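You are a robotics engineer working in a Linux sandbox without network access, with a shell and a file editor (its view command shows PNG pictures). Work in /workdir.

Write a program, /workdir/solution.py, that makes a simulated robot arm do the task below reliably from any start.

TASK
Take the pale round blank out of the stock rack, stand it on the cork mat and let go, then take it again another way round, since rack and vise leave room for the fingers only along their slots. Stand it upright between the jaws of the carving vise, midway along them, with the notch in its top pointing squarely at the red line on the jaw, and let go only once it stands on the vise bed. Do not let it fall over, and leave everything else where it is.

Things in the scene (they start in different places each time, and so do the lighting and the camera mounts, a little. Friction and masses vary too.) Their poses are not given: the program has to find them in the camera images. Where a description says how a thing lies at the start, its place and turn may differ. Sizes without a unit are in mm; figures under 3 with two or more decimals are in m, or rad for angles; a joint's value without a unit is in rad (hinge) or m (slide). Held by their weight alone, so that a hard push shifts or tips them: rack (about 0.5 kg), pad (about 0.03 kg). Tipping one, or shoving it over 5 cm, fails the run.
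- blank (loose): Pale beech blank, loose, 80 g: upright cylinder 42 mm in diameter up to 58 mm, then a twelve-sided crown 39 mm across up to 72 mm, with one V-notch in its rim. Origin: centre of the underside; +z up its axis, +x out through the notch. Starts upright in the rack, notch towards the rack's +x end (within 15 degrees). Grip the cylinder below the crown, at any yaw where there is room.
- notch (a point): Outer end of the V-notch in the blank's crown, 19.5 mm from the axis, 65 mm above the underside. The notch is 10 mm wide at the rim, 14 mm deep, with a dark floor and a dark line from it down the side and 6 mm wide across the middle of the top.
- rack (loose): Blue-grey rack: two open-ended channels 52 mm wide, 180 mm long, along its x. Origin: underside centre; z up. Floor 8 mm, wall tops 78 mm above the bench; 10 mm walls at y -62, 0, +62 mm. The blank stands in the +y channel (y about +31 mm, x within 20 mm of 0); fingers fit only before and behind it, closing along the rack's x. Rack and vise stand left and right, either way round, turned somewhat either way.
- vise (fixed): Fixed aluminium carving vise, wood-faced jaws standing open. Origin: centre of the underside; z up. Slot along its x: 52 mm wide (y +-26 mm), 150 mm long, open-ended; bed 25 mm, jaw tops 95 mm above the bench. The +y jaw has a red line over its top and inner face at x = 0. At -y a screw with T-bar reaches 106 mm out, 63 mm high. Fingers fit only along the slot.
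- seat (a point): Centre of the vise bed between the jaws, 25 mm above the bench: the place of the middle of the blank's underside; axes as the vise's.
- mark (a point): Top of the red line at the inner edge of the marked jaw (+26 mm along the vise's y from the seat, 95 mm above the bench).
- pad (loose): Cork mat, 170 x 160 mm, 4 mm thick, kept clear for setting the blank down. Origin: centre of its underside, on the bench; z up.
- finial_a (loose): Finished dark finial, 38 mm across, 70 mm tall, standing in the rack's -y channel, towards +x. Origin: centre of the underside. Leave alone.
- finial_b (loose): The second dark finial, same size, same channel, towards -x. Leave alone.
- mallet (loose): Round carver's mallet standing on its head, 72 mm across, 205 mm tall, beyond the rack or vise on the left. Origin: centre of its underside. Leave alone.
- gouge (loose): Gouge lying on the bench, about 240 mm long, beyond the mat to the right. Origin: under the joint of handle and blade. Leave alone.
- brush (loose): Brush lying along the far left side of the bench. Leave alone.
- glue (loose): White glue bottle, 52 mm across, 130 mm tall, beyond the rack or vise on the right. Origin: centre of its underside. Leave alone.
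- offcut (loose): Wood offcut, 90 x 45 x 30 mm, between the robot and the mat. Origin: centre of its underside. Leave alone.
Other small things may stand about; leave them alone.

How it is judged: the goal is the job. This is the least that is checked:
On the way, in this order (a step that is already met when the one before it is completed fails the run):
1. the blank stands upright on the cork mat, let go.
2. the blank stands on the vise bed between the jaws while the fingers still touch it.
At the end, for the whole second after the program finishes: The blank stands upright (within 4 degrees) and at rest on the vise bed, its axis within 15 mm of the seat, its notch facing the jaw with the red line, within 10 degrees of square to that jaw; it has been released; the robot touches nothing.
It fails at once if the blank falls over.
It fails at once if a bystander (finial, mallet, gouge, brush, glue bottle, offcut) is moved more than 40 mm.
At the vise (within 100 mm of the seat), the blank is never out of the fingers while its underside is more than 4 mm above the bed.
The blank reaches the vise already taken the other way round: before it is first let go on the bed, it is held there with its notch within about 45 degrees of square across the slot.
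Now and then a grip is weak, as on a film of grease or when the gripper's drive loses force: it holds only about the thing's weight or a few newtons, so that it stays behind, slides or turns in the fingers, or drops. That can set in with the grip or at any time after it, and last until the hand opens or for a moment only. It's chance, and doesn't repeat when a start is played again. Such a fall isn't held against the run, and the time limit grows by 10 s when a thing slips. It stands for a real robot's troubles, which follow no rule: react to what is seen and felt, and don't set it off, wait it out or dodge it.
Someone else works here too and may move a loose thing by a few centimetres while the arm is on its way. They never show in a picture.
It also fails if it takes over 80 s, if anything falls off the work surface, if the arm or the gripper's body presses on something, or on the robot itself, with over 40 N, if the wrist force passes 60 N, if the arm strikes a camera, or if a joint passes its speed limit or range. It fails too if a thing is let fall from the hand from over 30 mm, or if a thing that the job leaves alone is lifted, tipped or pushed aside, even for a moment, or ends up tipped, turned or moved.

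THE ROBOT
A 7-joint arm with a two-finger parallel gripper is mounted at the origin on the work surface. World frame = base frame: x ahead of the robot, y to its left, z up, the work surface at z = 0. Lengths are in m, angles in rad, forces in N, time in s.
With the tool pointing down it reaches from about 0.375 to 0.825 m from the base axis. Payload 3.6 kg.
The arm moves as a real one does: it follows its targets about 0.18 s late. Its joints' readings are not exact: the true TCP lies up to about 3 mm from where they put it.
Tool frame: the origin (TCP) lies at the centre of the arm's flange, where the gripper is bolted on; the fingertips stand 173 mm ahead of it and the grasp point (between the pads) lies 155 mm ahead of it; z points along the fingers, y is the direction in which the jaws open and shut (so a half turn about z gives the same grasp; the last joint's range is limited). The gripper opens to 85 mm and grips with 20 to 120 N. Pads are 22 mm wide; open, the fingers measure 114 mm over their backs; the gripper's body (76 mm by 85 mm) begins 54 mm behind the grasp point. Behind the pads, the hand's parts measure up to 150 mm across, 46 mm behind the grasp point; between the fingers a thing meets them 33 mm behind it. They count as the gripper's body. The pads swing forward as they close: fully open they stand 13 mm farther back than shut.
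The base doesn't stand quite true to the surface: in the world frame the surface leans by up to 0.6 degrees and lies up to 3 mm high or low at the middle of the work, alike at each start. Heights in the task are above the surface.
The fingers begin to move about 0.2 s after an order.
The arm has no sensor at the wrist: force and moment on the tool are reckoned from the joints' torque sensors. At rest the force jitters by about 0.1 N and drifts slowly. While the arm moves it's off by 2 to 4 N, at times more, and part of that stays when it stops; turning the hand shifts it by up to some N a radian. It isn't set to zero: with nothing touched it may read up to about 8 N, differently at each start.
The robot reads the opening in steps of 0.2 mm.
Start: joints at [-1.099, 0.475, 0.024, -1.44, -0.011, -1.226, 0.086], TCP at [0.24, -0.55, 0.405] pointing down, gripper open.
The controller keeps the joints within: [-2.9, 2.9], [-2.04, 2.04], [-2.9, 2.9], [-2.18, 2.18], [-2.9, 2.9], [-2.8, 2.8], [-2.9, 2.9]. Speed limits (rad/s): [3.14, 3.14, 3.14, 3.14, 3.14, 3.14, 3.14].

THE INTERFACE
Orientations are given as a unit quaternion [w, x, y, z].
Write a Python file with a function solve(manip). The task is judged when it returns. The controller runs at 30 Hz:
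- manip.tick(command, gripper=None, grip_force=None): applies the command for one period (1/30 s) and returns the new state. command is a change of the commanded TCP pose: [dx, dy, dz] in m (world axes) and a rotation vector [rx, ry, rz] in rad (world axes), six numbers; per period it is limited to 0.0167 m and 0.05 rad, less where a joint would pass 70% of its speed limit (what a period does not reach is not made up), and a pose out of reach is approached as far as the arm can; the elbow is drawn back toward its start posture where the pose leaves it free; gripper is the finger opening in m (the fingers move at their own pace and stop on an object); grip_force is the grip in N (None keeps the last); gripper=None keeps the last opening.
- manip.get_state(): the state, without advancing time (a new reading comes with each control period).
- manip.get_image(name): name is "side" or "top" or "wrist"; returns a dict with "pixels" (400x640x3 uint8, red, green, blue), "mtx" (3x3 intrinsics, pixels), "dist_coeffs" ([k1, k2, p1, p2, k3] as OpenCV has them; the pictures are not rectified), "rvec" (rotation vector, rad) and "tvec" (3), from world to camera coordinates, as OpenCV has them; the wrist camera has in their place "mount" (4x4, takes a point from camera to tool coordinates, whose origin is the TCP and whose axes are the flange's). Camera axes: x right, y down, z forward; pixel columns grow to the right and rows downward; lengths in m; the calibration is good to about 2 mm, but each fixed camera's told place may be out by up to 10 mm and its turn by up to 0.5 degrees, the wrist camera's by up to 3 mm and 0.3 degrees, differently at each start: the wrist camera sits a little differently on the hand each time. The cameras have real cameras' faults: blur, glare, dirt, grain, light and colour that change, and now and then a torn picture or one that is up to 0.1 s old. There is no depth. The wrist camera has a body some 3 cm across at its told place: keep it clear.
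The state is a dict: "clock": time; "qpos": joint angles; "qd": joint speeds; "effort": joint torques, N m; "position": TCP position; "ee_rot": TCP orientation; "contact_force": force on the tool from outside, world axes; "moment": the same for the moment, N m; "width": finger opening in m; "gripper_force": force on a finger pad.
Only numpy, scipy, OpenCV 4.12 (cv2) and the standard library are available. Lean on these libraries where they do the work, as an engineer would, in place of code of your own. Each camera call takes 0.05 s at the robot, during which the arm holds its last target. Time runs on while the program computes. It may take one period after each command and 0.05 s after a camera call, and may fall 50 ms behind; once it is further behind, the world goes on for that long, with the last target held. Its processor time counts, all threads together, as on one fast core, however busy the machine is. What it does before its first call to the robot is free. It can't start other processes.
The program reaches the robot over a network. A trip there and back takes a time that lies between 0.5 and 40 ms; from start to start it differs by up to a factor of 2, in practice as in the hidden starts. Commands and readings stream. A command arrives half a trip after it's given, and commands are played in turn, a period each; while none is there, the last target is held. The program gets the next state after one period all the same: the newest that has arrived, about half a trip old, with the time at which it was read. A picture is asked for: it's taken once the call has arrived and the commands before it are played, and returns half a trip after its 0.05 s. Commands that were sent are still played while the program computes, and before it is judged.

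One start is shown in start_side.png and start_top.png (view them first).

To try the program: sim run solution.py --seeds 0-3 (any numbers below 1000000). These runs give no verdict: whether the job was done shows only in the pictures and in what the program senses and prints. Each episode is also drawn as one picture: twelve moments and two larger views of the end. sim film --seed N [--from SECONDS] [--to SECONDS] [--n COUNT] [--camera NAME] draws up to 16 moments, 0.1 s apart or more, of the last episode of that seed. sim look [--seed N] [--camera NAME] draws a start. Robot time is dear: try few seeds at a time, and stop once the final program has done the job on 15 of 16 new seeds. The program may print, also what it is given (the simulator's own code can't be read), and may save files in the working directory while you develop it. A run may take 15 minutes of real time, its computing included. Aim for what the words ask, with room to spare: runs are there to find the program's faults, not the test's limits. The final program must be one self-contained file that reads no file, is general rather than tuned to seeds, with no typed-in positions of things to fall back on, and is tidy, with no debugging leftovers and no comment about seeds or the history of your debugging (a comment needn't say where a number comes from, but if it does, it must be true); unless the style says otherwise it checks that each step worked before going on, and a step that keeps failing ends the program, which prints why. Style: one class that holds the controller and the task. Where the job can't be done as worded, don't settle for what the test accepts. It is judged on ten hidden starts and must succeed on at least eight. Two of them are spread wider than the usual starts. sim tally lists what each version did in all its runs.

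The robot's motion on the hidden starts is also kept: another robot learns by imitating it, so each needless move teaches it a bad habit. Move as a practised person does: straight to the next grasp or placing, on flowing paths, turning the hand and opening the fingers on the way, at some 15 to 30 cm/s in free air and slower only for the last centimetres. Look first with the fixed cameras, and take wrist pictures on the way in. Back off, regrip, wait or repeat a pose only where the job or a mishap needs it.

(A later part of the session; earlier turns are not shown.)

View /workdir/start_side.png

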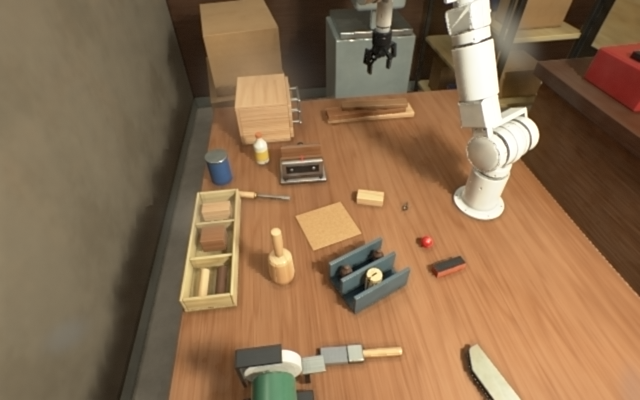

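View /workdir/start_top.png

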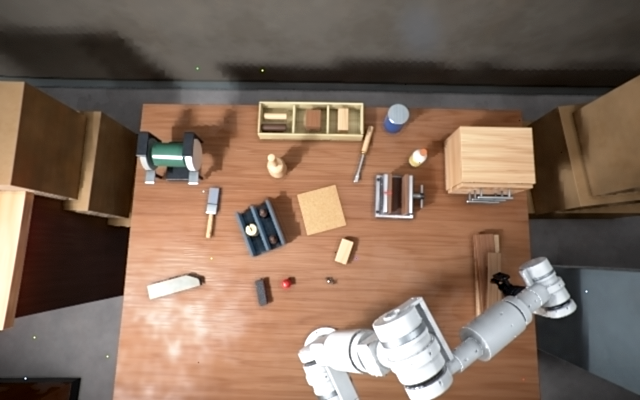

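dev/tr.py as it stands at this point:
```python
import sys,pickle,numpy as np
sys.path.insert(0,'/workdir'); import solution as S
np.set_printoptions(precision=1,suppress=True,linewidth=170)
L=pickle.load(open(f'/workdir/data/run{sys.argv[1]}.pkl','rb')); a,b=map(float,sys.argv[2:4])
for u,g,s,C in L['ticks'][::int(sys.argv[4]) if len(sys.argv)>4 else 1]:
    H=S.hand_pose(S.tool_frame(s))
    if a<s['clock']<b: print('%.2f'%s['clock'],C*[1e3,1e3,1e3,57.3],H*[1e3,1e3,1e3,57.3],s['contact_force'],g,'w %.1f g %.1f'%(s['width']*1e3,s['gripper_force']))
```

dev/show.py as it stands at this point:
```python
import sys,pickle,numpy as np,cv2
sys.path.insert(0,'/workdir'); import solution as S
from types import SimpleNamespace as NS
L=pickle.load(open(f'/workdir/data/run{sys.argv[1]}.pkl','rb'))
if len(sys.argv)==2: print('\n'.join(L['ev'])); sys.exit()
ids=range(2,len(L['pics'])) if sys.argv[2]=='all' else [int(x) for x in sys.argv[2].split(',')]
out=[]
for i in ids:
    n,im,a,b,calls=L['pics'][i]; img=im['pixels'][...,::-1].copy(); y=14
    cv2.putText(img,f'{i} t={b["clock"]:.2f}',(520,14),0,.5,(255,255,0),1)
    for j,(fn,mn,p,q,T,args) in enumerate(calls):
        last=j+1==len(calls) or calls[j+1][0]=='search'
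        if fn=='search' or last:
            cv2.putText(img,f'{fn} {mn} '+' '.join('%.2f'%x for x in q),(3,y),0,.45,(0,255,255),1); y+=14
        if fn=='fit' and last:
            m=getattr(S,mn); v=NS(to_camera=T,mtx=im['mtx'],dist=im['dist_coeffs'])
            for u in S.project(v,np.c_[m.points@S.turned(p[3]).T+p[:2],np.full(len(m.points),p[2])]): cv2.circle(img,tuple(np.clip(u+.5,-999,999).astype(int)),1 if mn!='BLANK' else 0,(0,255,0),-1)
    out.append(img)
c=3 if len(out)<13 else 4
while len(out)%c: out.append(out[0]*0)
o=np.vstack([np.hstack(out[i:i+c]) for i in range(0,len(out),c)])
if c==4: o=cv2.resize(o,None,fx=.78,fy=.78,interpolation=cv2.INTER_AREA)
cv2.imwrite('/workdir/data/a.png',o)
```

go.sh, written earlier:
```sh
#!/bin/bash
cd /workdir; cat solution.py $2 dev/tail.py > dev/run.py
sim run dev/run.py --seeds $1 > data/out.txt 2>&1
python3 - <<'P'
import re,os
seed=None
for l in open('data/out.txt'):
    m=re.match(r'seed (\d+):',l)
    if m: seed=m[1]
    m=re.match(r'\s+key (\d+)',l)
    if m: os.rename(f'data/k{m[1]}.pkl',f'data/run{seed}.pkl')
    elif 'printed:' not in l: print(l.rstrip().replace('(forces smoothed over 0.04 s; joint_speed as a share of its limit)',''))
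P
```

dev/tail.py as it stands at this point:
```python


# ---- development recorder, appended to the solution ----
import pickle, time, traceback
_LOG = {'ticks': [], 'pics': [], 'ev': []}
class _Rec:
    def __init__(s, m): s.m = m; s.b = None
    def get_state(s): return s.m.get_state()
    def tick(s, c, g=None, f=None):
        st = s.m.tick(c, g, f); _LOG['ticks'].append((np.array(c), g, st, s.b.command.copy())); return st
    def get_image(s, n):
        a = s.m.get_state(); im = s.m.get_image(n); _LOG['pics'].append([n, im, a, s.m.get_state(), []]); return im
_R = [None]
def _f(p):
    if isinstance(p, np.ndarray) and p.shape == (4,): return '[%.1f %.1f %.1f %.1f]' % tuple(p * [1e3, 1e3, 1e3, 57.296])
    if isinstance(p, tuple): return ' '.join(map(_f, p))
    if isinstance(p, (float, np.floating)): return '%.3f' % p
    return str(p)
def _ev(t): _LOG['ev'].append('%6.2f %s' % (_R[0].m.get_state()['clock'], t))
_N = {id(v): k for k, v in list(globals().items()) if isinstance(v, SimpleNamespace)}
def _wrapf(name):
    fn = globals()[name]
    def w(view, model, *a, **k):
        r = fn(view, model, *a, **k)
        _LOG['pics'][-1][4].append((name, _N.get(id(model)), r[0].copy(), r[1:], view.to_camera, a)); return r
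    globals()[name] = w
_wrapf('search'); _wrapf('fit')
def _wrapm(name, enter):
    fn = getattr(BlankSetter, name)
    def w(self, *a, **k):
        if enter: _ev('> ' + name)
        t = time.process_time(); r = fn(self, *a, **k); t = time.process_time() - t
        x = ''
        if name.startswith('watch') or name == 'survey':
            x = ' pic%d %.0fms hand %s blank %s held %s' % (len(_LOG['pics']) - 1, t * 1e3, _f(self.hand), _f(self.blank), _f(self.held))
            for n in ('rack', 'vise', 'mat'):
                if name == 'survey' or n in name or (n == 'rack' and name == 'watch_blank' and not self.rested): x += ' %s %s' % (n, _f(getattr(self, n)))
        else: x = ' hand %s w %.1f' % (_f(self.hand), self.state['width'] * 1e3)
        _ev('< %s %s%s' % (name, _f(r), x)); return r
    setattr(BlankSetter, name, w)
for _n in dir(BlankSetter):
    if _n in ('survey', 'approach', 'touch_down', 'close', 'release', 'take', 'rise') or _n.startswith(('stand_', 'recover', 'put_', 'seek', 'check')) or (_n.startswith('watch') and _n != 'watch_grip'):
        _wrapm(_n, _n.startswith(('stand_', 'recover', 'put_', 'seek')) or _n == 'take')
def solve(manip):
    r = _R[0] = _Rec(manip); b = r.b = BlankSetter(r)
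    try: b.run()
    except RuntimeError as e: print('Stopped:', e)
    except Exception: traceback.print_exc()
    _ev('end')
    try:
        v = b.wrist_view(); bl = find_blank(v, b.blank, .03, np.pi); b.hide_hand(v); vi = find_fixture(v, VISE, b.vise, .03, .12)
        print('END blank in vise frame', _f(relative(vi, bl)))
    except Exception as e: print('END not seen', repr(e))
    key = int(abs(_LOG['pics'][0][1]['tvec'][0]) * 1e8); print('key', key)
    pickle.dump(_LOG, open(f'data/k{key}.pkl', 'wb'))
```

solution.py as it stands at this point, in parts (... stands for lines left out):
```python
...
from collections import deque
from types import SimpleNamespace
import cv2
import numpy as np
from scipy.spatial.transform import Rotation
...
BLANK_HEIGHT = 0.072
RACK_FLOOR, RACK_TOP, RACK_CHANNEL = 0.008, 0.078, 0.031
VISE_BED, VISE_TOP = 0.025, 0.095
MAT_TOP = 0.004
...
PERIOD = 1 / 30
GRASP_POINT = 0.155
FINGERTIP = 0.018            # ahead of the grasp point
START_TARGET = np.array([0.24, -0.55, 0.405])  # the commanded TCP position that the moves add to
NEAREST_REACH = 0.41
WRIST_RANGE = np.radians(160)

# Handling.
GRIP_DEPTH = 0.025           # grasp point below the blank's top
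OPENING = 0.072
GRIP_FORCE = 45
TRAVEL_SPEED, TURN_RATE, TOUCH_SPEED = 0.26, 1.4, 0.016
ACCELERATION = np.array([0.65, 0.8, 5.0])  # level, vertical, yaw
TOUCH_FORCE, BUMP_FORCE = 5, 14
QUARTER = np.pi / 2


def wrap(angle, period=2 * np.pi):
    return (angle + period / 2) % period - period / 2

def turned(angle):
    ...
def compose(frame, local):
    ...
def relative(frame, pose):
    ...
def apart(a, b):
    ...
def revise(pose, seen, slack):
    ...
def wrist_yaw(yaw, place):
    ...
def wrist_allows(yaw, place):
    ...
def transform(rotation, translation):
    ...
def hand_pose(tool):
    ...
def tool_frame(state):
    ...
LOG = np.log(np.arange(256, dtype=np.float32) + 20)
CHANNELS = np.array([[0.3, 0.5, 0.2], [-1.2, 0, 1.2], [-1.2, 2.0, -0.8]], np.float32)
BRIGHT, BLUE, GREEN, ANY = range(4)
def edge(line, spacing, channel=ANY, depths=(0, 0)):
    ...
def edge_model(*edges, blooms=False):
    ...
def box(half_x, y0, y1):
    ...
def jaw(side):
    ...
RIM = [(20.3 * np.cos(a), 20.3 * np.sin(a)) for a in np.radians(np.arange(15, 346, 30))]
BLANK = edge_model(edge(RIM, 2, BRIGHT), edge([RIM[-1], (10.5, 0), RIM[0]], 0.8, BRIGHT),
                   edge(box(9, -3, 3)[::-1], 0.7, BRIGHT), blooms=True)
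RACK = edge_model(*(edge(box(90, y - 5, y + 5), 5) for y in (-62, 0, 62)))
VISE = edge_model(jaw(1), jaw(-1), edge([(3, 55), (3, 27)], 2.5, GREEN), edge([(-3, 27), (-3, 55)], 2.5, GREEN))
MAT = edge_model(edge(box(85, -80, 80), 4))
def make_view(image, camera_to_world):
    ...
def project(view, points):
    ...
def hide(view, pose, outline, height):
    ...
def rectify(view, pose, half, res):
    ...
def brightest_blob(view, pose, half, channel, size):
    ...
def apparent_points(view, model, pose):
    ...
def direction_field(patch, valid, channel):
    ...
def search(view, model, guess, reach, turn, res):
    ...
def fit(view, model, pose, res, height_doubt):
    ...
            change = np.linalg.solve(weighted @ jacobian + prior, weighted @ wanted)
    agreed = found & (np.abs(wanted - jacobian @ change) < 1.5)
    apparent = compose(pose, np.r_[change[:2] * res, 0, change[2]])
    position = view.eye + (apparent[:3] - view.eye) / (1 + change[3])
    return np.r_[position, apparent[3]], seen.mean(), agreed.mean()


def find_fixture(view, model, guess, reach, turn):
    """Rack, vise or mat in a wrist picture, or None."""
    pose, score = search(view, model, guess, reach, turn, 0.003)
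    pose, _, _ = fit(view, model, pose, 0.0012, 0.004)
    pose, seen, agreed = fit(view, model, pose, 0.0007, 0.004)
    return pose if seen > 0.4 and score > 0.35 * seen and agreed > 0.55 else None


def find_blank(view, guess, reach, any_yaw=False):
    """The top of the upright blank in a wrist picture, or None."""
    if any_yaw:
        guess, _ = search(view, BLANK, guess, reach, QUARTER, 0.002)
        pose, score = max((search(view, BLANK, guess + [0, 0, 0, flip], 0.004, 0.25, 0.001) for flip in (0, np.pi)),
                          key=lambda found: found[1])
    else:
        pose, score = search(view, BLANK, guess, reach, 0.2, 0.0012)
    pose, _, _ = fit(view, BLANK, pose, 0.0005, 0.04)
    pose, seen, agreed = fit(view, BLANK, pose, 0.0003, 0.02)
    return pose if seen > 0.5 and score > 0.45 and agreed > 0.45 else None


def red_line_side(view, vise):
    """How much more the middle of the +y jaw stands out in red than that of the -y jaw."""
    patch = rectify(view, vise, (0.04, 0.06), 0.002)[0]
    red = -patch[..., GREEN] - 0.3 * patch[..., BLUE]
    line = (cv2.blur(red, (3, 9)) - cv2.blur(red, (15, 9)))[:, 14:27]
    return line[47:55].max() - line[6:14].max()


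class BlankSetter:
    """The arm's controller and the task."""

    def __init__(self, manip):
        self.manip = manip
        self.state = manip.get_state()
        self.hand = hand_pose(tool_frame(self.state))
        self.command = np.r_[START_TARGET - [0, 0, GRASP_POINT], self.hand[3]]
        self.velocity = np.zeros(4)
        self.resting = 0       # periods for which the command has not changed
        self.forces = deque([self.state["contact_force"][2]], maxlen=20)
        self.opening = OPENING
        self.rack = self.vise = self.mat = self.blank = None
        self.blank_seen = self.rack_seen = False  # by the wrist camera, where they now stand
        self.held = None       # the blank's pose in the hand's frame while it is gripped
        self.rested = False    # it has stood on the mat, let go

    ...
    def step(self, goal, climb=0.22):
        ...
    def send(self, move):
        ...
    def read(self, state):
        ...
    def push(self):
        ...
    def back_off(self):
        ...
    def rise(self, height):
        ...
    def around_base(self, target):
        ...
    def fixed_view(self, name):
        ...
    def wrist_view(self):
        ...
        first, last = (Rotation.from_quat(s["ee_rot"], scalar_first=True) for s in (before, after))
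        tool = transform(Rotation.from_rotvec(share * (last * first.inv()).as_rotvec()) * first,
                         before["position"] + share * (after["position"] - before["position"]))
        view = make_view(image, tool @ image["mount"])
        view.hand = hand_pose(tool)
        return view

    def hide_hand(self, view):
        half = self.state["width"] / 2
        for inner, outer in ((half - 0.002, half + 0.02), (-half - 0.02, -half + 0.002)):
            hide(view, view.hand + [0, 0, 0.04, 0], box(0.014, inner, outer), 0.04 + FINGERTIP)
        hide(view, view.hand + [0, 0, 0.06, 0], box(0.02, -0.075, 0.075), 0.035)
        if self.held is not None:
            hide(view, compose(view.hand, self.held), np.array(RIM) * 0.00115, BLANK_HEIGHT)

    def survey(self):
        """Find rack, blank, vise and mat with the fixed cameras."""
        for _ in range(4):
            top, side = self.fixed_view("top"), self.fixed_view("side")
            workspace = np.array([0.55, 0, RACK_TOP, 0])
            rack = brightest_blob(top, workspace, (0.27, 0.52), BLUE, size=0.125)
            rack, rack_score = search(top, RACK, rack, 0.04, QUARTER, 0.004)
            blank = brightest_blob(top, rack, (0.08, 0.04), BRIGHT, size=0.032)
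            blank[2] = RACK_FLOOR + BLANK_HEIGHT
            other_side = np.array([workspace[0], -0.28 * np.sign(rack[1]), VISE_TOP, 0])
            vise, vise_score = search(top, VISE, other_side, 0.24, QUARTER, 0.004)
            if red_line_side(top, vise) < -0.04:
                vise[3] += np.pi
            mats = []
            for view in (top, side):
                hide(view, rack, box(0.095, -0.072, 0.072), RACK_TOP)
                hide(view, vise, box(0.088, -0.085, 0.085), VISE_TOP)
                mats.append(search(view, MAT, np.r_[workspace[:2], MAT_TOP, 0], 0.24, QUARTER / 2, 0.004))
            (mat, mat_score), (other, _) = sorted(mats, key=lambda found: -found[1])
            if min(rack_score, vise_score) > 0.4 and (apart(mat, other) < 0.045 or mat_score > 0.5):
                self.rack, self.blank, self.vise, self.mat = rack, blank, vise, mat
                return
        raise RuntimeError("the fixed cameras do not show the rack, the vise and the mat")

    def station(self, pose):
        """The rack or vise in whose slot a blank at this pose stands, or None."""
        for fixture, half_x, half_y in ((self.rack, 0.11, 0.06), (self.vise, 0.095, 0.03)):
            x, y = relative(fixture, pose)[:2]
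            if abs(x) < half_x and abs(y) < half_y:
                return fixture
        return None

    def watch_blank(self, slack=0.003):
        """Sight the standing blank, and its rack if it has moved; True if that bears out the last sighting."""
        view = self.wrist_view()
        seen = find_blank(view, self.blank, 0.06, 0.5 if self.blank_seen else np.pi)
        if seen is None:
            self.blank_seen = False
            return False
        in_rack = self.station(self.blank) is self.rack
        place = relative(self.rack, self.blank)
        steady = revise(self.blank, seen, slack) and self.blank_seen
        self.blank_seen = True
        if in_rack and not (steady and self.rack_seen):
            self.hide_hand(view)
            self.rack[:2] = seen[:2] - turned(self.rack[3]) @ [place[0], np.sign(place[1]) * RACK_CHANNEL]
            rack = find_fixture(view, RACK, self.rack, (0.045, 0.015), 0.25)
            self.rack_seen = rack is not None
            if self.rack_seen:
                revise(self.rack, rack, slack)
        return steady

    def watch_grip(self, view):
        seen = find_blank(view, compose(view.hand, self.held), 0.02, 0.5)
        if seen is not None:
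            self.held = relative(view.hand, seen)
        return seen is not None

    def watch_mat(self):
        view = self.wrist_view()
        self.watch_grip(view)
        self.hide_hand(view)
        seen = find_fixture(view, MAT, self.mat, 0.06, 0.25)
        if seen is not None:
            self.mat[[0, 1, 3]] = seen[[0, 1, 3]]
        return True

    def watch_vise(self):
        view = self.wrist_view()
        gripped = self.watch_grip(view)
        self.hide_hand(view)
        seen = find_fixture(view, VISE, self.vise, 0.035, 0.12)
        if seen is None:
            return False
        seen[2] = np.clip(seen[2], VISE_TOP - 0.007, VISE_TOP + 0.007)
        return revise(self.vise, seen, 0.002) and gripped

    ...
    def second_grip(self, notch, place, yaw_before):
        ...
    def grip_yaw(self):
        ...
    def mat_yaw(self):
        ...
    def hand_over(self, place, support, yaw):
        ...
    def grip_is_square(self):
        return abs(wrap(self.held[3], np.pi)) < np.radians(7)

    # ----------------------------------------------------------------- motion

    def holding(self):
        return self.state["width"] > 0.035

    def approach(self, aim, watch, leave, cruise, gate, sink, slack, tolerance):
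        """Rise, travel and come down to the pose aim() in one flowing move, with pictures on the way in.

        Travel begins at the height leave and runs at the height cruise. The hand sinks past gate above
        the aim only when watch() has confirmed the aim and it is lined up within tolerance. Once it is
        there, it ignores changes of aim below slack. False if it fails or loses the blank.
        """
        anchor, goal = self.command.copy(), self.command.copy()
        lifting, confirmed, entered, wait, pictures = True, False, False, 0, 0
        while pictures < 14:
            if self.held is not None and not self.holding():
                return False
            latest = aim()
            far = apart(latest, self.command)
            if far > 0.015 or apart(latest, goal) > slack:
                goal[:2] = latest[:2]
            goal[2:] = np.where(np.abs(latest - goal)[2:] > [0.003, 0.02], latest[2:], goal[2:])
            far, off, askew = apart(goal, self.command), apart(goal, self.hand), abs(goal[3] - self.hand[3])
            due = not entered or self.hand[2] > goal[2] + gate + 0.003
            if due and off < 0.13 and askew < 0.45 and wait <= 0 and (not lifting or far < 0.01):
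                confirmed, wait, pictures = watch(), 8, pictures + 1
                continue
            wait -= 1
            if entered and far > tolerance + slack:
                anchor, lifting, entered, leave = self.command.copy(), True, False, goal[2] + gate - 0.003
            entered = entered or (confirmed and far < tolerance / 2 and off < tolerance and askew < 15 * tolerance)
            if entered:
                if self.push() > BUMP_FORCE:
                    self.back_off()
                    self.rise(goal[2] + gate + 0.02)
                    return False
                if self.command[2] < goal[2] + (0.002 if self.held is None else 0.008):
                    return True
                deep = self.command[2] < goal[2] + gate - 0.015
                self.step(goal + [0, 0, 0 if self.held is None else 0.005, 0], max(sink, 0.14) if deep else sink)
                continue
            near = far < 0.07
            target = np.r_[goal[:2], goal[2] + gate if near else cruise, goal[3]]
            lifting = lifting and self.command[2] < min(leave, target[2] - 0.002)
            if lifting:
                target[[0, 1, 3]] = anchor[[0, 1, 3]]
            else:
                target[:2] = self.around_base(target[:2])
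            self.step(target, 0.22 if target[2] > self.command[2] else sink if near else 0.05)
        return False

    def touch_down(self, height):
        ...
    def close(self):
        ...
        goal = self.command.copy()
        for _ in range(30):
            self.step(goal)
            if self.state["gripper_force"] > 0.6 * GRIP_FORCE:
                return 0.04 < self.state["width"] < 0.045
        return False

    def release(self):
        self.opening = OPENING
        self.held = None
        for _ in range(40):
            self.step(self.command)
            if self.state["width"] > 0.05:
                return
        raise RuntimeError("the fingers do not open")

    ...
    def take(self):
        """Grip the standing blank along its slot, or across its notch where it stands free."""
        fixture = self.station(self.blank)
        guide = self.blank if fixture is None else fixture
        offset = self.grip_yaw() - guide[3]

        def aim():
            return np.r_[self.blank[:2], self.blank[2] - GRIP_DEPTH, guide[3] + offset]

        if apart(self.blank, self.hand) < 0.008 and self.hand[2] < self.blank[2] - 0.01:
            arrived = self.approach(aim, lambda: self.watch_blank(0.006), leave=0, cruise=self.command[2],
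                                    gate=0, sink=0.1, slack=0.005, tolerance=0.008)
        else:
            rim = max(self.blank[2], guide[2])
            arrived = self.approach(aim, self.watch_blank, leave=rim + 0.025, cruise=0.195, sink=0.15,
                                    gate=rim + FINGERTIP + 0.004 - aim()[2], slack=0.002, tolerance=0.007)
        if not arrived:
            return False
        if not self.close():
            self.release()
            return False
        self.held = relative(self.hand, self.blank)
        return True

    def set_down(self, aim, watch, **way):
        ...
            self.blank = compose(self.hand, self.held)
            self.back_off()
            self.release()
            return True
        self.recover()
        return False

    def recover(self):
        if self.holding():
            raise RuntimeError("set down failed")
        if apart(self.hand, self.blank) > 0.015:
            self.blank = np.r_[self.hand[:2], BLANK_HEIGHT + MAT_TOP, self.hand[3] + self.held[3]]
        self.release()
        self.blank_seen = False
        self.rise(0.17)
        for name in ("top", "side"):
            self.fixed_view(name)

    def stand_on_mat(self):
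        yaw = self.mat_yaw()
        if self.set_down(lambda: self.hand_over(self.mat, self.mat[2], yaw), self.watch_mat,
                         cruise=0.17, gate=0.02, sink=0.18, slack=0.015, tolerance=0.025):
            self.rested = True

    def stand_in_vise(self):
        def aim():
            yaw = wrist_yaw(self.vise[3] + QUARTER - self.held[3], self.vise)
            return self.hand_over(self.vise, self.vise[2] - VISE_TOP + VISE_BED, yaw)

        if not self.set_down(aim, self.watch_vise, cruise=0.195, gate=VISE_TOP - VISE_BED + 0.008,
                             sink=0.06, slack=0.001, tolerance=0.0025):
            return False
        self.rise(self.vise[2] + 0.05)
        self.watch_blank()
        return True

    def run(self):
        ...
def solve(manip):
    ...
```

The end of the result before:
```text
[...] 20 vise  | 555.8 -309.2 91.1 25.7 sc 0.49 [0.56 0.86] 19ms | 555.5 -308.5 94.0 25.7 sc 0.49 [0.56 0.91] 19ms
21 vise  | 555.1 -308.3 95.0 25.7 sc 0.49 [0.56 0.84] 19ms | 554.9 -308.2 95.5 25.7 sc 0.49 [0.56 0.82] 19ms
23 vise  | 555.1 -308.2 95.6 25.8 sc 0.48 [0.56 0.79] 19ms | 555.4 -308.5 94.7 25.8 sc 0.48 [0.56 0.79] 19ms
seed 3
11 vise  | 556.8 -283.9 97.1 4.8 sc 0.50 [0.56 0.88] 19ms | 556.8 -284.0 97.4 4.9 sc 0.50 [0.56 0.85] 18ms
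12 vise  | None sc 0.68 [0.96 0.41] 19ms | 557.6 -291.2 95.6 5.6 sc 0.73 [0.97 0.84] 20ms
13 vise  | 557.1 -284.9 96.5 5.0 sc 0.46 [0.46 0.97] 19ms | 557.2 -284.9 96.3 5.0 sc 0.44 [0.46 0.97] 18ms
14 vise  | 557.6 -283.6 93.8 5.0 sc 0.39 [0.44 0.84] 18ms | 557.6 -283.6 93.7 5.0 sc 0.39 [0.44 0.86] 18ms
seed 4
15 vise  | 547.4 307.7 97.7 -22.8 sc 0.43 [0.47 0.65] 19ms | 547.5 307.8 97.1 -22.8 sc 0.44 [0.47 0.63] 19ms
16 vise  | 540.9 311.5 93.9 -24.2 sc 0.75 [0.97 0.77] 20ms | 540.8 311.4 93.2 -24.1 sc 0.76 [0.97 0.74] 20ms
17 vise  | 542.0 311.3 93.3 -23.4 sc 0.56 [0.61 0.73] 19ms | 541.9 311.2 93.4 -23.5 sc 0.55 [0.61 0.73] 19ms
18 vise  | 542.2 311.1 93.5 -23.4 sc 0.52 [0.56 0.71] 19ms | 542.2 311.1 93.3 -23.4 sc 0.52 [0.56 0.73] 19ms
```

```bash
cd /workdir; python3 dev/tr.py 2 5.0 8.4 2; python3 dev/show.py 2 4,5,6,7,8,12
```

View /workdir/data/a.png

```text
5.03 [511.8 189.2  56.2 -95. ] [511.7 188.3  56.8 -95.4] [ 0.4  0.  -2.6] 0.0 w 62.7 g 0.0
5.09 [511.8 189.2  56.2 -95. ] [511.5 188.1  56.2 -95.4] [ 0.4 -0.7 -2.4] 0.0 w 52.9 g 0.0
5.16 [511.8 189.2  56.2 -95. ] [511.3 187.9  55.9 -95.4] [ 0.8 -1.  -1.5] 0.0 w 42.7 g 0.0
5.22 [511.8 189.2  56.2 -95. ] [511.3 187.9  56.1 -95.4] [-0.6 -1.2  8.9] 0.0 w 40.8 g 46.5
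5.29 [511.8 189.2  59.6 -95. ] [511.  187.9  56.1 -95.4] [-0.1 -0.   5.2] 0.0 w 40.8 g 46.2
5.36 [511.8 189.2  67.7 -95. ] [510.7 187.8  56.2 -95.4] [-1.2 -0.4  1.1] 0.0 w 40.8 g 46.0
5.42 [511.8 189.2  80.4 -95. ] [509.  187.2  57.  -95.4] [-1.1  0.7 -3.8] 0.0 w 40.8 g 45.8
5.49 [511.8 189.2  95.1 -95. ] [508.4 186.6  63.1 -95.5] [-1.7 -0.9 -3.1] 0.0 w 40.8 g 45.8
5.56 [511.8 189.2 109.8 -95. ] [509.5 186.3  73.8 -95.6] [-1.1 -0.1 -2. ] 0.0 w 40.8 g 45.8
5.62 [511.8 189.2 124.4 -95. ] [510.9 186.1  86.5 -95.6] [-0.1 -1.7 -2.3] 0.0 w 40.8 g 45.8
5.69 [511.7 188.2 138.  -94.6] [511.3 185.7 100.1 -95.7] [-0.4 -0.8 -3. ] 0.0 w 40.8 g 45.8
5.76 [511.6 183.5 148.6 -92.5] [511.4 186.  114.  -95.5] [-0.7 -0.7 -1.7] 0.0 w 40.8 g 45.8
5.83 [511.3 175.1 157.4 -88.8] [511.  185.6 127.  -94.5] [-0.5 -2.6 -1. ] 0.0 w 40.8 g 45.8
5.89 [510.9 162.9 163.8 -83.6] [509.6 185.1 138.4 -92.3] [-1.7  4.  -3. ] 0.0 w 40.8 g 45.8
5.96 [510.4 146.9 167.7 -78.3] [509.2 178.5 148.  -89.2] [-1.4  0.2 -2.6] 0.0 w 40.8 g 45.8
6.03 [509.9 129.6 169.4 -72.9] [510.5 168.5 156.5 -85.1] [ 1.2  0.2 -2.2] 0.0 w 40.8 g 45.8
6.09 [509.3 112.3 169.9 -67.6] [511.3 155.2 162.2 -80.4] [ 0.6  0.4 -2.9] 0.0 w 40.8 g 45.7
6.16 [508.7  95.  170.  -62.3] [511.  139.5 165.4 -75.4] [-0.5  0.1 -2.1] 0.0 w 40.8 g 45.7
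6.22 [508.2  77.6 170.  -56.9] [510.5 122.8 167.2 -70.2] [ 0.7  0.3 -2.8] 0.0 w 41.7 g 7.8
6.29 [507.6  60.3 170.  -51.6] [509.6 105.6 168.1 -64.9] [ 2.1 -1.8 -2.3] 0.0 w 41.8 g 4.8
6.36 [507.1  43.  170.  -46.2] [509.   88.4 168.4 -59.6] [-1.  -0.4 -4.5] 0.0 w 40.4 g 46.4
6.42 [506.5  25.7 170.  -40.9] [508.6  71.1 168.7 -54.3] [ 0.2 -1.  -2.7] 0.0 w 40.4 g 46.4
6.49 [506.    8.3 170.  -35.5] [508.1  53.8 168.8 -49. ] [ 0.2 -1.9 -4.3] 0.0 w 40.4 g 46.4
6.56 [505.4  -8.  168.8 -30.2] [507.6  36.5 168.9 -43.7] [-1.  -0.4 -3.5] 0.0 w 40.4 g 46.4
6.62 [505.  -22.4 163.1 -24.8] [507.3  19.3 168.6 -38.3] [ 0.2  0.7 -1.3] 0.0 w 40.4 g 46.4
6.69 [504.6 -34.8 152.7 -19.5] [506.9   2.4 166.8 -33.1] [ 0.6 -1.  -3.9] 0.0 w 40.4 g 46.4
6.76 [504.3 -44.9 140.7 -14.1] [506.7 -14.2 163.7 -27.9] [ 0.9 -1.2 -2.3] 0.0 w 40.4 g 46.5
6.83 [504.  -52.8 128.7  -8.8] [506.3 -30.1 156.4 -22.9] [-0.1 -0.5 -1. ] 0.0 w 40.4 g 46.5
6.89 [503.8 -58.8 116.7  -3.6] [504.5 -42.8 146.7 -17.7] [-0.5 -0.9 -2.5] 0.0 w 40.4 g 46.5
7.03 [504.2 -64.2 104.7   0.5] [503.1 -58.9 124.4  -7.7] [-1.7  0.5 -3.2] 0.0 w 40.4 g 46.5
7.10 [504.9 -69.1  92.7   3.6] [503.  -62.9 117.3  -4.5] [-1.7  0.3 -1.9] 0.0 w 40.4 g 46.5
7.17 [505.4 -72.3  81.6   5.6] [503.9 -66.1 108.9  -1.5] [-1.5 -0.6 -1.3] 0.0 w 40.4 g 46.5
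7.23 [505.7 -74.2  73.6   6.7] [504.8 -68.8  99.    1.2] [-1.7 -1.  -3.1] 0.0 w 40.4 g 46.5
7.38 [505.8 -75.3  68.3   7.2] [505.6 -74.1  80.8   4.9] [ 0.2  1.7 -3. ] 0.0 w 40.4 g 46.5
7.44 [505.9 -75.6  66.1   7.2] [506.  -75.1  75.9   5.7] [-0.5  0.2 -2.8] 0.0 w 40.4 g 46.5
7.51 [505.9 -75.6  65.    7.2] [506.3 -75.8  71.9   6.2] [-1.2  0.2 -3.9] 0.0 w 40.4 g 46.5
7.58 [505.9 -75.6  63.9   7.2] [506.1 -76.9  69.    6.5] [-0.7  0.4 -2.4] 0.0 w 40.4 g 46.5
7.64 [505.9 -75.6  62.9   7.2] [506.1 -77.2  66.9   6.7] [-0.9  0.3 -3. ] 0.0 w 40.4 g 46.5
7.71 [505.9 -75.6  61.8   7.2] [505.8 -76.9  65.1   6.8] [ 0.2 -0.3 -4.6] 0.0 w 40.4 g 46.5
7.78 [505.9 -75.6  60.7   7.2] [505.4 -76.5  63.6   6.8] [-0.8  2.1 -3.7] 0.0 w 40.4 g 46.5
7.84 [505.9 -75.6  59.7   7.2] [505.  -76.2  62.1   6.9] [-0.5  0.6 -3.3] 0.0 w 40.4 g 46.5
7.91 [505.9 -75.6  58.6   7.2] [504.6 -75.9  60.8   6.9] [ 0.  -0.6 -3.6] 0.0 w 40.4 g 46.5
7.97 [505.9 -75.6  57.5   7.2] [504.1 -75.8  59.5   6.9] [-0.4 -0.4  5.4] 0.0 w 40.6 g 47.4
8.04 [505.9 -75.6  57.    7.2] [504.  -75.8  59.4   6.9] [-1.4  0.7 16.5] 0.0 w 40.6 g 48.5
8.11 [505.9 -75.6  59.4   7.2] [504.1 -75.8  59.3   6.9] [-4.1  0.9 24.8] 0.072 w 40.6 g 49.3
8.18 [505.9 -75.6  59.4   7.2] [504.1 -75.7  59.4   6.9] [-3.3  0.2 18.1] 0.072 w 40.6 g 48.9
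8.24 [505.9 -75.6  59.4   7.2] [504.1 -75.8  59.4   6.9] [-2.1  0.4 12.3] 0.072 w 40.6 g 48.4
8.31 [505.9 -75.6  59.4   7.2] [504.1 -75.8  59.4   6.9] [-0.1 -0.   2.4] 0.072 w 41.1 g 25.8
8.38 [505.9 -75.6  59.4   7.2] [504.2 -75.4  58.5   6.9] [-0.5  0.1 -1.3] 0.072 w 50.0 g 0.0
```

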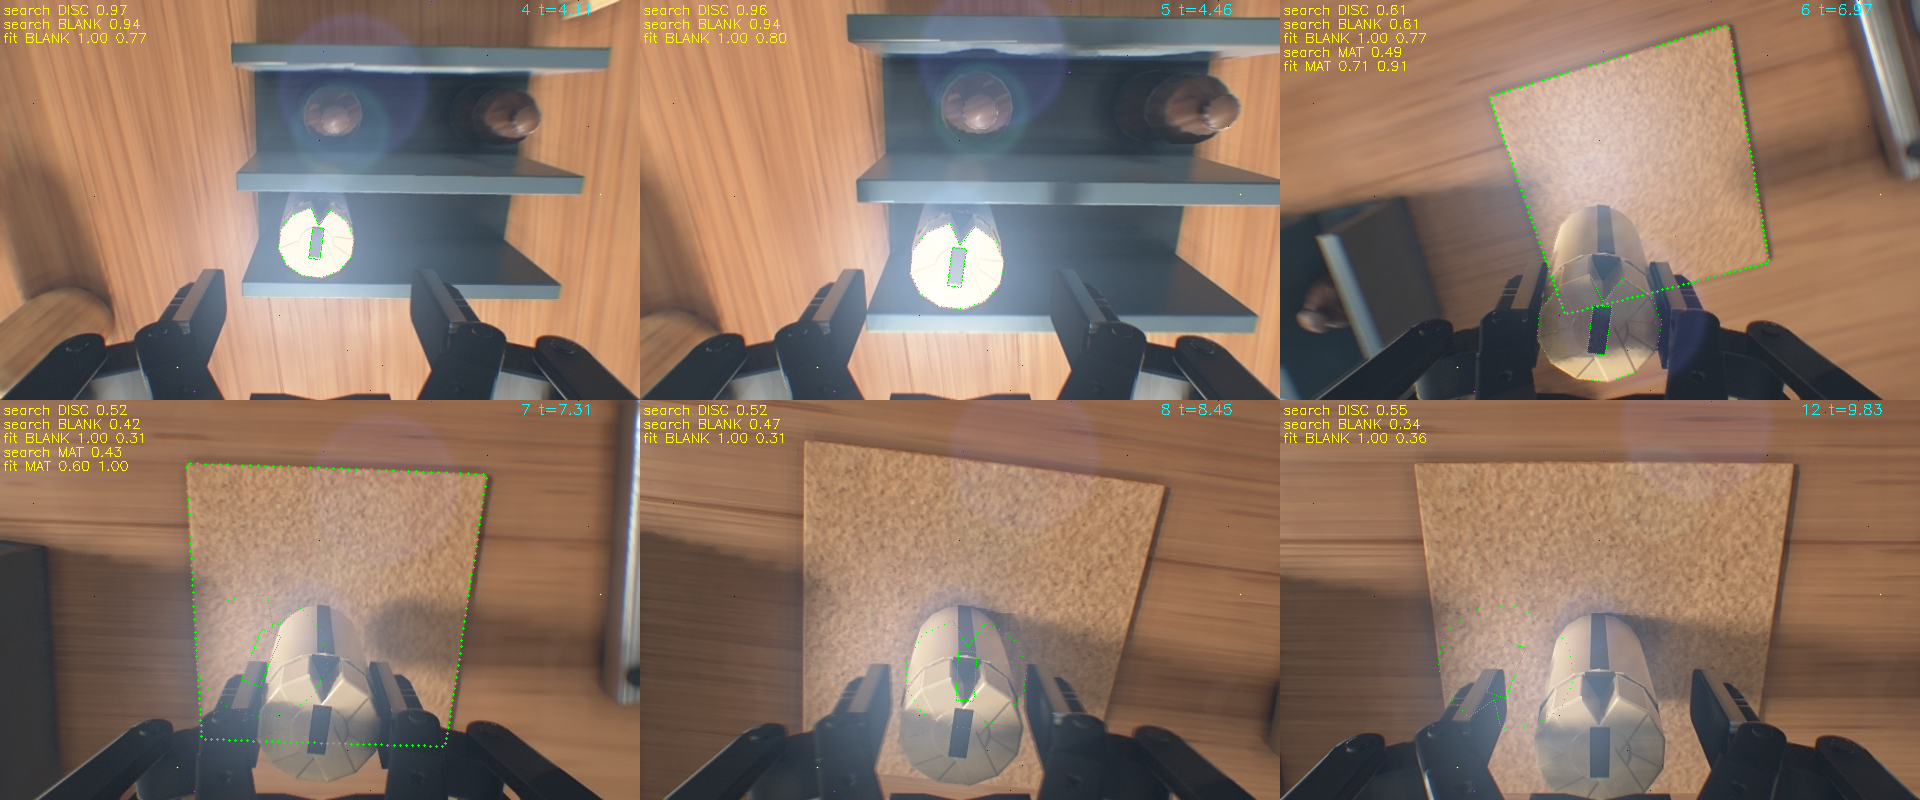

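```bash
cd /workdir; python3 - <<'E'
s=open('solution.py').read()
def rep(a,b):
    global s
    assert s.count(a)==1,(s.count(a),a); s=s.replace(a,b)
def between(a,b,new):
    global s
    i=s.index(a); j=s.index(b,i); s=s[:i]+new+s[j:]
between('def find_fixture','def red_line_side','''def find_fixture(view, model, guess, reach, turn):
    """Rack, vise or mat in a wrist picture, or None."""
    pose, score = search(view, model, guess, reach, turn, 0.003)
    pose, _, _ = fit(view, model, pose, 0.0012, 0.004)
    pose, seen, agreed = fit(view, model, pose, 0.0007, 0.004)
    return pose if seen > 0.35 and agreed > 0.5 and score / seen + agreed > 1.3 else None


def fit_blank(view, pose, score, least):
    pose, _, _ = fit(view, BLANK, pose, 0.0005, 0.04)
    pose, seen, agreed = fit(view, BLANK, pose, 0.0003, 0.02)
    return pose if seen > 0.6 and score / seen + agreed > least else None


def find_blank(view, guess, reach, turn):
    """The top of the upright blank in a wrist picture from above it, or None."""
    guess, _ = search(view, BLANK, guess, reach, turn, 0.002)
    ways = [search(view, BLANK, guess + [0, 0, 0, flip], 0.004, 0.25, 0.001) for flip in (0, np.pi)]
    return fit_blank(view, *max(ways, key=lambda way: way[1]), least=1.33)


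def find_blank_close(view, guess):
    """The top of the blank between the fingers, where it was last or slid along its axis; or None."""
    pose = fit_blank(view, *search(view, BLANK, guess, 0.007, 0.2, 0.001), least=1.25)
    if pose is None:
        slides = [search(view, BLANK, guess + [0, 0, slide, 0], 0.004, 0.35, 0.0012)
                  for slide in np.arange(0.007, -0.04, -0.007)]
        pose = fit_blank(view, *max(slides, key=lambda slid: slid[1]), least=1.2)
    return pose


''')
rep("TOUCH_SPEED = 0.26, 1.4, 0.016","TOUCH_SPEED = 0.26, 1.4, 0.012")
rep("GRIP_DEPTH = 0.025 ","GRIP_DEPTH = 0.024 ")
rep("TOUCH_FORCE, BUMP_FORCE = 5, 14","TOUCH_FORCE, BUMP_FORCE = 4.5, 12")
rep('''        self.blank_seen = self.rack_seen = False  # by the wrist camera, where they now stand
''','''        self.blank_seen = self.rack_seen = False  # by the wrist camera, where they now stand
        self.bench = 0.0       # the bench's height as last felt through the blank
''')
rep('''        self.rested = False ''','''        self.grip_width = 0.0  # the opening when that pose was last checked
        self.rested = False ''')
between('    def hide_hand','    def survey','''    def hide_hand(self, view):
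        half = self.state["width"] / 2
        for inner, outer in ((half, half + 0.015), (-half - 0.015, -half)):
            hide(view, view.hand + [0, 0, 0.04, 0], box(0.012, inner, outer), 0.03 + FINGERTIP)
        hide(view, view.hand + [0, 0, 0.06, 0], box(0.02, -0.075, 0.075), 0.025)
        if self.held is not None:
            hide(view, compose(view.hand, self.held), np.array(RIM) * 0.00115, BLANK_HEIGHT)

''')
between('    def watch_blank','    def watch_mat','''    def watch_blank(self):
        """Sight the standing blank, and its rack if it has moved; True if that bears out the last sighting."""
        view = self.wrist_view()
        self.hide_hand(view)
        seen = find_blank(view, self.blank, 0.06, 0.3 if self.blank_seen else QUARTER)
        if seen is None:
            self.blank_seen = False
            return False
        in_rack = self.station(self.blank) is self.rack
        place = relative(self.rack, self.blank)
        steady = revise(self.blank, seen, 0.004) and self.blank_seen
        self.blank_seen = True
        if in_rack and not (steady and self.rack_seen):
            self.rack[:2] = seen[:2] - turned(self.rack[3]) @ [place[0], np.sign(place[1]) * RACK_CHANNEL]
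            rack = find_fixture(view, RACK, self.rack, (0.045, 0.015), 0.2)
            self.rack_seen = rack is not None
            if self.rack_seen:
                revise(self.rack, rack, 0)
        return steady

    def watch_released(self):
        """True if the blank still stands where it was let go, between the open fingers."""
        seen = find_blank_close(self.wrist_view(), self.blank)
        return seen is not None and (apart(seen, self.blank) < 0.007 or revise(self.blank, seen, 0))

    def watch_grip(self, view):
        """Check how the blank sits in the hand; True if it was seen."""
        self.grip_width = self.state["width"]
        seen = find_blank_close(view, compose(view.hand, self.held))
        if seen is not None:
            self.held = relative(view.hand, seen)
        return seen is not None

''')
rep('''        seen[2] = np.clip(seen[2], VISE_TOP - 0.007, VISE_TOP + 0.007)
        return revise(self.vise, seen, 0.002) and gripped''','''        seen[2] = self.vise[2]
        return revise(self.vise, seen, 0.003) and gripped''')
between('    def approach','    def release','''    def approach(self, aim, watch, leave, cruise, gate, sink, slack, tolerance, sight):
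        """Rise, travel and come down to the pose aim() in one flowing move, with pictures on the way in.

        Travel begins at the height leave and runs at cruise above the aim; pictures begin within sight
        of it. The hand sinks past gate above the aim only when watch() has confirmed the aim and it is
        lined up within tolerance. Once it is there, it ignores changes of aim below slack.
        False if it fails or loses the blank.
        """
        anchor, goal = self.command.copy(), self.command.copy()
        lifting, confirmed, entered, wait, pictures = True, False, False, 0, 0
        while pictures < 10:
            if self.held is not None:
                if not self.holding():
                    return False
                if self.grip_changed():
                    self.watch_grip(self.wrist_view())
            latest = aim()
            if apart(latest, self.command) > 0.015 or apart(latest, goal) > slack:
                goal[:2] = latest[:2]
            goal[2:] = np.where(np.abs(latest - goal)[2:] > [0.001 + slack / 2, 0.02], latest[2:], goal[2:])
            far, off, askew = apart(goal, self.command), apart(goal, self.hand), abs(goal[3] - self.hand[3])
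            due = not entered or self.hand[2] > goal[2] + gate + 0.012
            if due and off < sight and askew < 0.4 and wait <= 0 and (not lifting or far < 0.01):
                confirmed, wait, pictures = watch(), 7, pictures + 1
                continue
            wait -= 1
            if entered and far > tolerance + slack:
                anchor, lifting, entered, leave = self.command.copy(), True, False, goal[2] + gate - 0.003
            entered = entered or (confirmed and far < tolerance / 2 and off < tolerance and askew < 15 * tolerance)
            if entered:
                if self.push() > BUMP_FORCE:
                    self.back_off()
                    self.rise(goal[2] + gate + 0.02)
                    return False
                end = goal + [0, 0, 0 if self.held is None else 0.003, 0]
                if self.command[2] < end[2] + 0.002:
                    return True
                self.step(end, max(sink, 0.12) if self.command[2] < goal[2] + gate - 0.012 else sink)
                continue
            near = far < 0.07
            target = np.r_[goal[:2], goal[2] + (gate if near else cruise), goal[3]]
            lifting = lifting and self.command[2] < min(leave, target[2] - 0.002)
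            if lifting:
                target[[0, 1, 3]] = anchor[[0, 1, 3]]
                self.step(target, self.lift_speed(anchor))
            else:
                target[:2] = self.around_base(target[:2])
                self.step(target, 0.22 if target[2] > self.command[2] else sink if near else 0.05)
        return False

    def lift_speed(self, anchor):
        """Gentle at first: from a sharp start the joints break free one by one and the hand swerves."""
        return np.clip(0.03 + 9 * (self.command[2] - anchor[2]), 0.03, 0.22)

    def touch_down(self, height):
        """Lower the held blank until its support, due at this height of the hand, is felt."""
        goal = np.r_[self.command[:2], height - 0.02, self.command[3]]
        while self.command[2] > goal[2] + 0.001 and self.holding():
            self.step(goal, TOUCH_SPEED)
            if self.push() > TOUCH_FORCE:
                self.back_off()
                self.send(np.zeros(4))
                if self.push() > TOUCH_FORCE:
                    return True
        return False

    def close(self):
        """Shut the fingers; True if they grip the blank's cylinder firmly."""
        self.opening = 0.0
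        goal = self.command.copy()
        for _ in range(22):
            self.step(goal)
            if self.state["gripper_force"] > 0.6 * GRIP_FORCE:
                return 0.04 < self.state["width"] < 0.045
        return False

''')
rep('''    def approach(''','''    def grip_changed(self):
        return abs(self.state["width"] - self.grip_width) > 0.0007 and self.state["gripper_force"] > 0.4 * GRIP_FORCE

    def approach(''')
between('        if apart(self.blank, self.hand) < 0.008','    def recover','''        if self.blank_seen and apart(self.blank, self.hand) < 0.008 and self.hand[2] < self.blank[2] - 0.005:
            arrived = self.approach(aim, self.watch_released, leave=0, cruise=0, gate=0, sink=0.1,
                                    slack=0.006, tolerance=0.006, sight=0.02)
        else:
            rim = max(self.blank[2], guide[2])
            arrived = self.approach(aim, self.watch_blank, leave=rim + 0.025, cruise=0.14, sink=0.125,
                                    gate=rim + FINGERTIP + 0.002 - aim()[2], slack=0.002, tolerance=0.008, sight=0.09)
        if not arrived:
            self.blank_seen = False
            self.rise(0.16)
            return False
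        if not self.close():
            self.release()
            return False
        self.held, self.grip_width = relative(self.hand, self.blank), self.state["width"]
        return True

    def set_down(self, aim, watch, **way):
        fixture = self.station(self.blank)
        leave = (0.05 if fixture is None else fixture[2] + 0.005) + BLANK_HEIGHT - self.held[2]
        if self.approach(aim, watch, leave, **way) and self.touch_down(aim()[2]):
            self.blank = compose(self.hand, self.held)
            self.release()
            return True
        self.recover()
        return False

''')
rep('''                         cruise=0.17, gate=0.02, sink=0.18, slack=0.015, tolerance=0.025):
            self.rested = True''','''                         cruise=0.12, gate=0.02, sink=0.18, slack=0.015, tolerance=0.025, sight=0.1):
            self.rested = True
            self.vise[2] = self.blank[2] - BLANK_HEIGHT - MAT_TOP + VISE_TOP''')
rep('''        self.bench = 0.0       # the bench's height as last felt through the blank
''','')
rep('''cruise=0.195, gate=VISE_TOP - VISE_BED + 0.008,
                             sink=0.06, slack=0.001, tolerance=0.0025)''','''cruise=0.125, gate=VISE_TOP - VISE_BED + 0.006,
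                             sink=0.06, slack=0.001, tolerance=0.003, sight=0.13)''')
open('solution.py','w').write(s)
t=open('dev/tail.py').read()
t=t.replace("bl = find_blank(v, b.blank, .03, np.pi); b.hide_hand(v)","b.hide_hand(v); bl = find_blank(v, b.blank, .03, QUARTER)")
t=t.replace("    key = int(","""    T = _LOG['ticks']; weak = [x[2]['clock'] for x, y in zip(T[12:], T) if x[1] == 0 and y[1] == 0 and y[2]['gripper_force'] > 30 and x[2]['gripper_force'] < 35]
    if weak: print('WEAK %.2f..%.2f' % (weak[0], weak[-1]))
    print('pics', len(_LOG['pics']) - 1, 'takes', sum('> take' in e for e in _LOG['ev']))
    key = int(""")
open('dev/tail.py','w').write(t)
E
dev/go.sh 0,2,5,6,7,8 > data/o.txt; grep -v drawn data/o.txt
```

```text
seed 0: ran (16.54 s, 0.46 s of it while the program computed)
  peaks : {'wrist_N': 19.01, 'joint_speed': 0.36}
    END blank in vise frame [-1.2 0.5 3.5 89.7]
    pics 16 takes 2
seed 2: ran (17.02 s, 0.38 s of it while the program computed)
  peaks : {'wrist_N': 14.34, 'joint_speed': 0.59}; upsets: ['pad was moved 19 mm at 2.7 s']
    END blank in vise frame [-1.1 2.9 6.4 91.1]
    WEAK 10.41..10.61
    pics 15 takes 2
seed 5: ran (18.18 s, 0.44 s of it while the program computed)
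  peaks : {'wrist_N': 10.47, 'joint_speed': 0.5}
    END blank in vise frame [-1.2 -0.8 4.2 89.0]
    pics 16 takes 2
seed 6: ran (18.47 s, 0.45 s of it while the program computed)
  peaks : {'wrist_N': 19.87, 'joint_speed': 0.39}
    END blank in vise frame [0.4 1.9 2.5 90.1]
    pics 16 takes 2
seed 7: ran (16.02 s, 0.39 s of it while the program computed)
  peaks : {'wrist_N': 12.9, 'joint_speed': 0.46}
    END blank in vise frame [0.2 -1.9 2.9 89.5]
    pics 16 takes 2
seed 8: ran (16.02 s, 0.38 s of it while the program computed)
  peaks : {'wrist_N': 17.63, 'joint_speed': 0.39}; upsets: ['pad was moved 16 mm at 5.5 s']
    END blank in vise frame [-2.0 1.2 0.4 89.0]
    pics 16 takes 2
6 run
```

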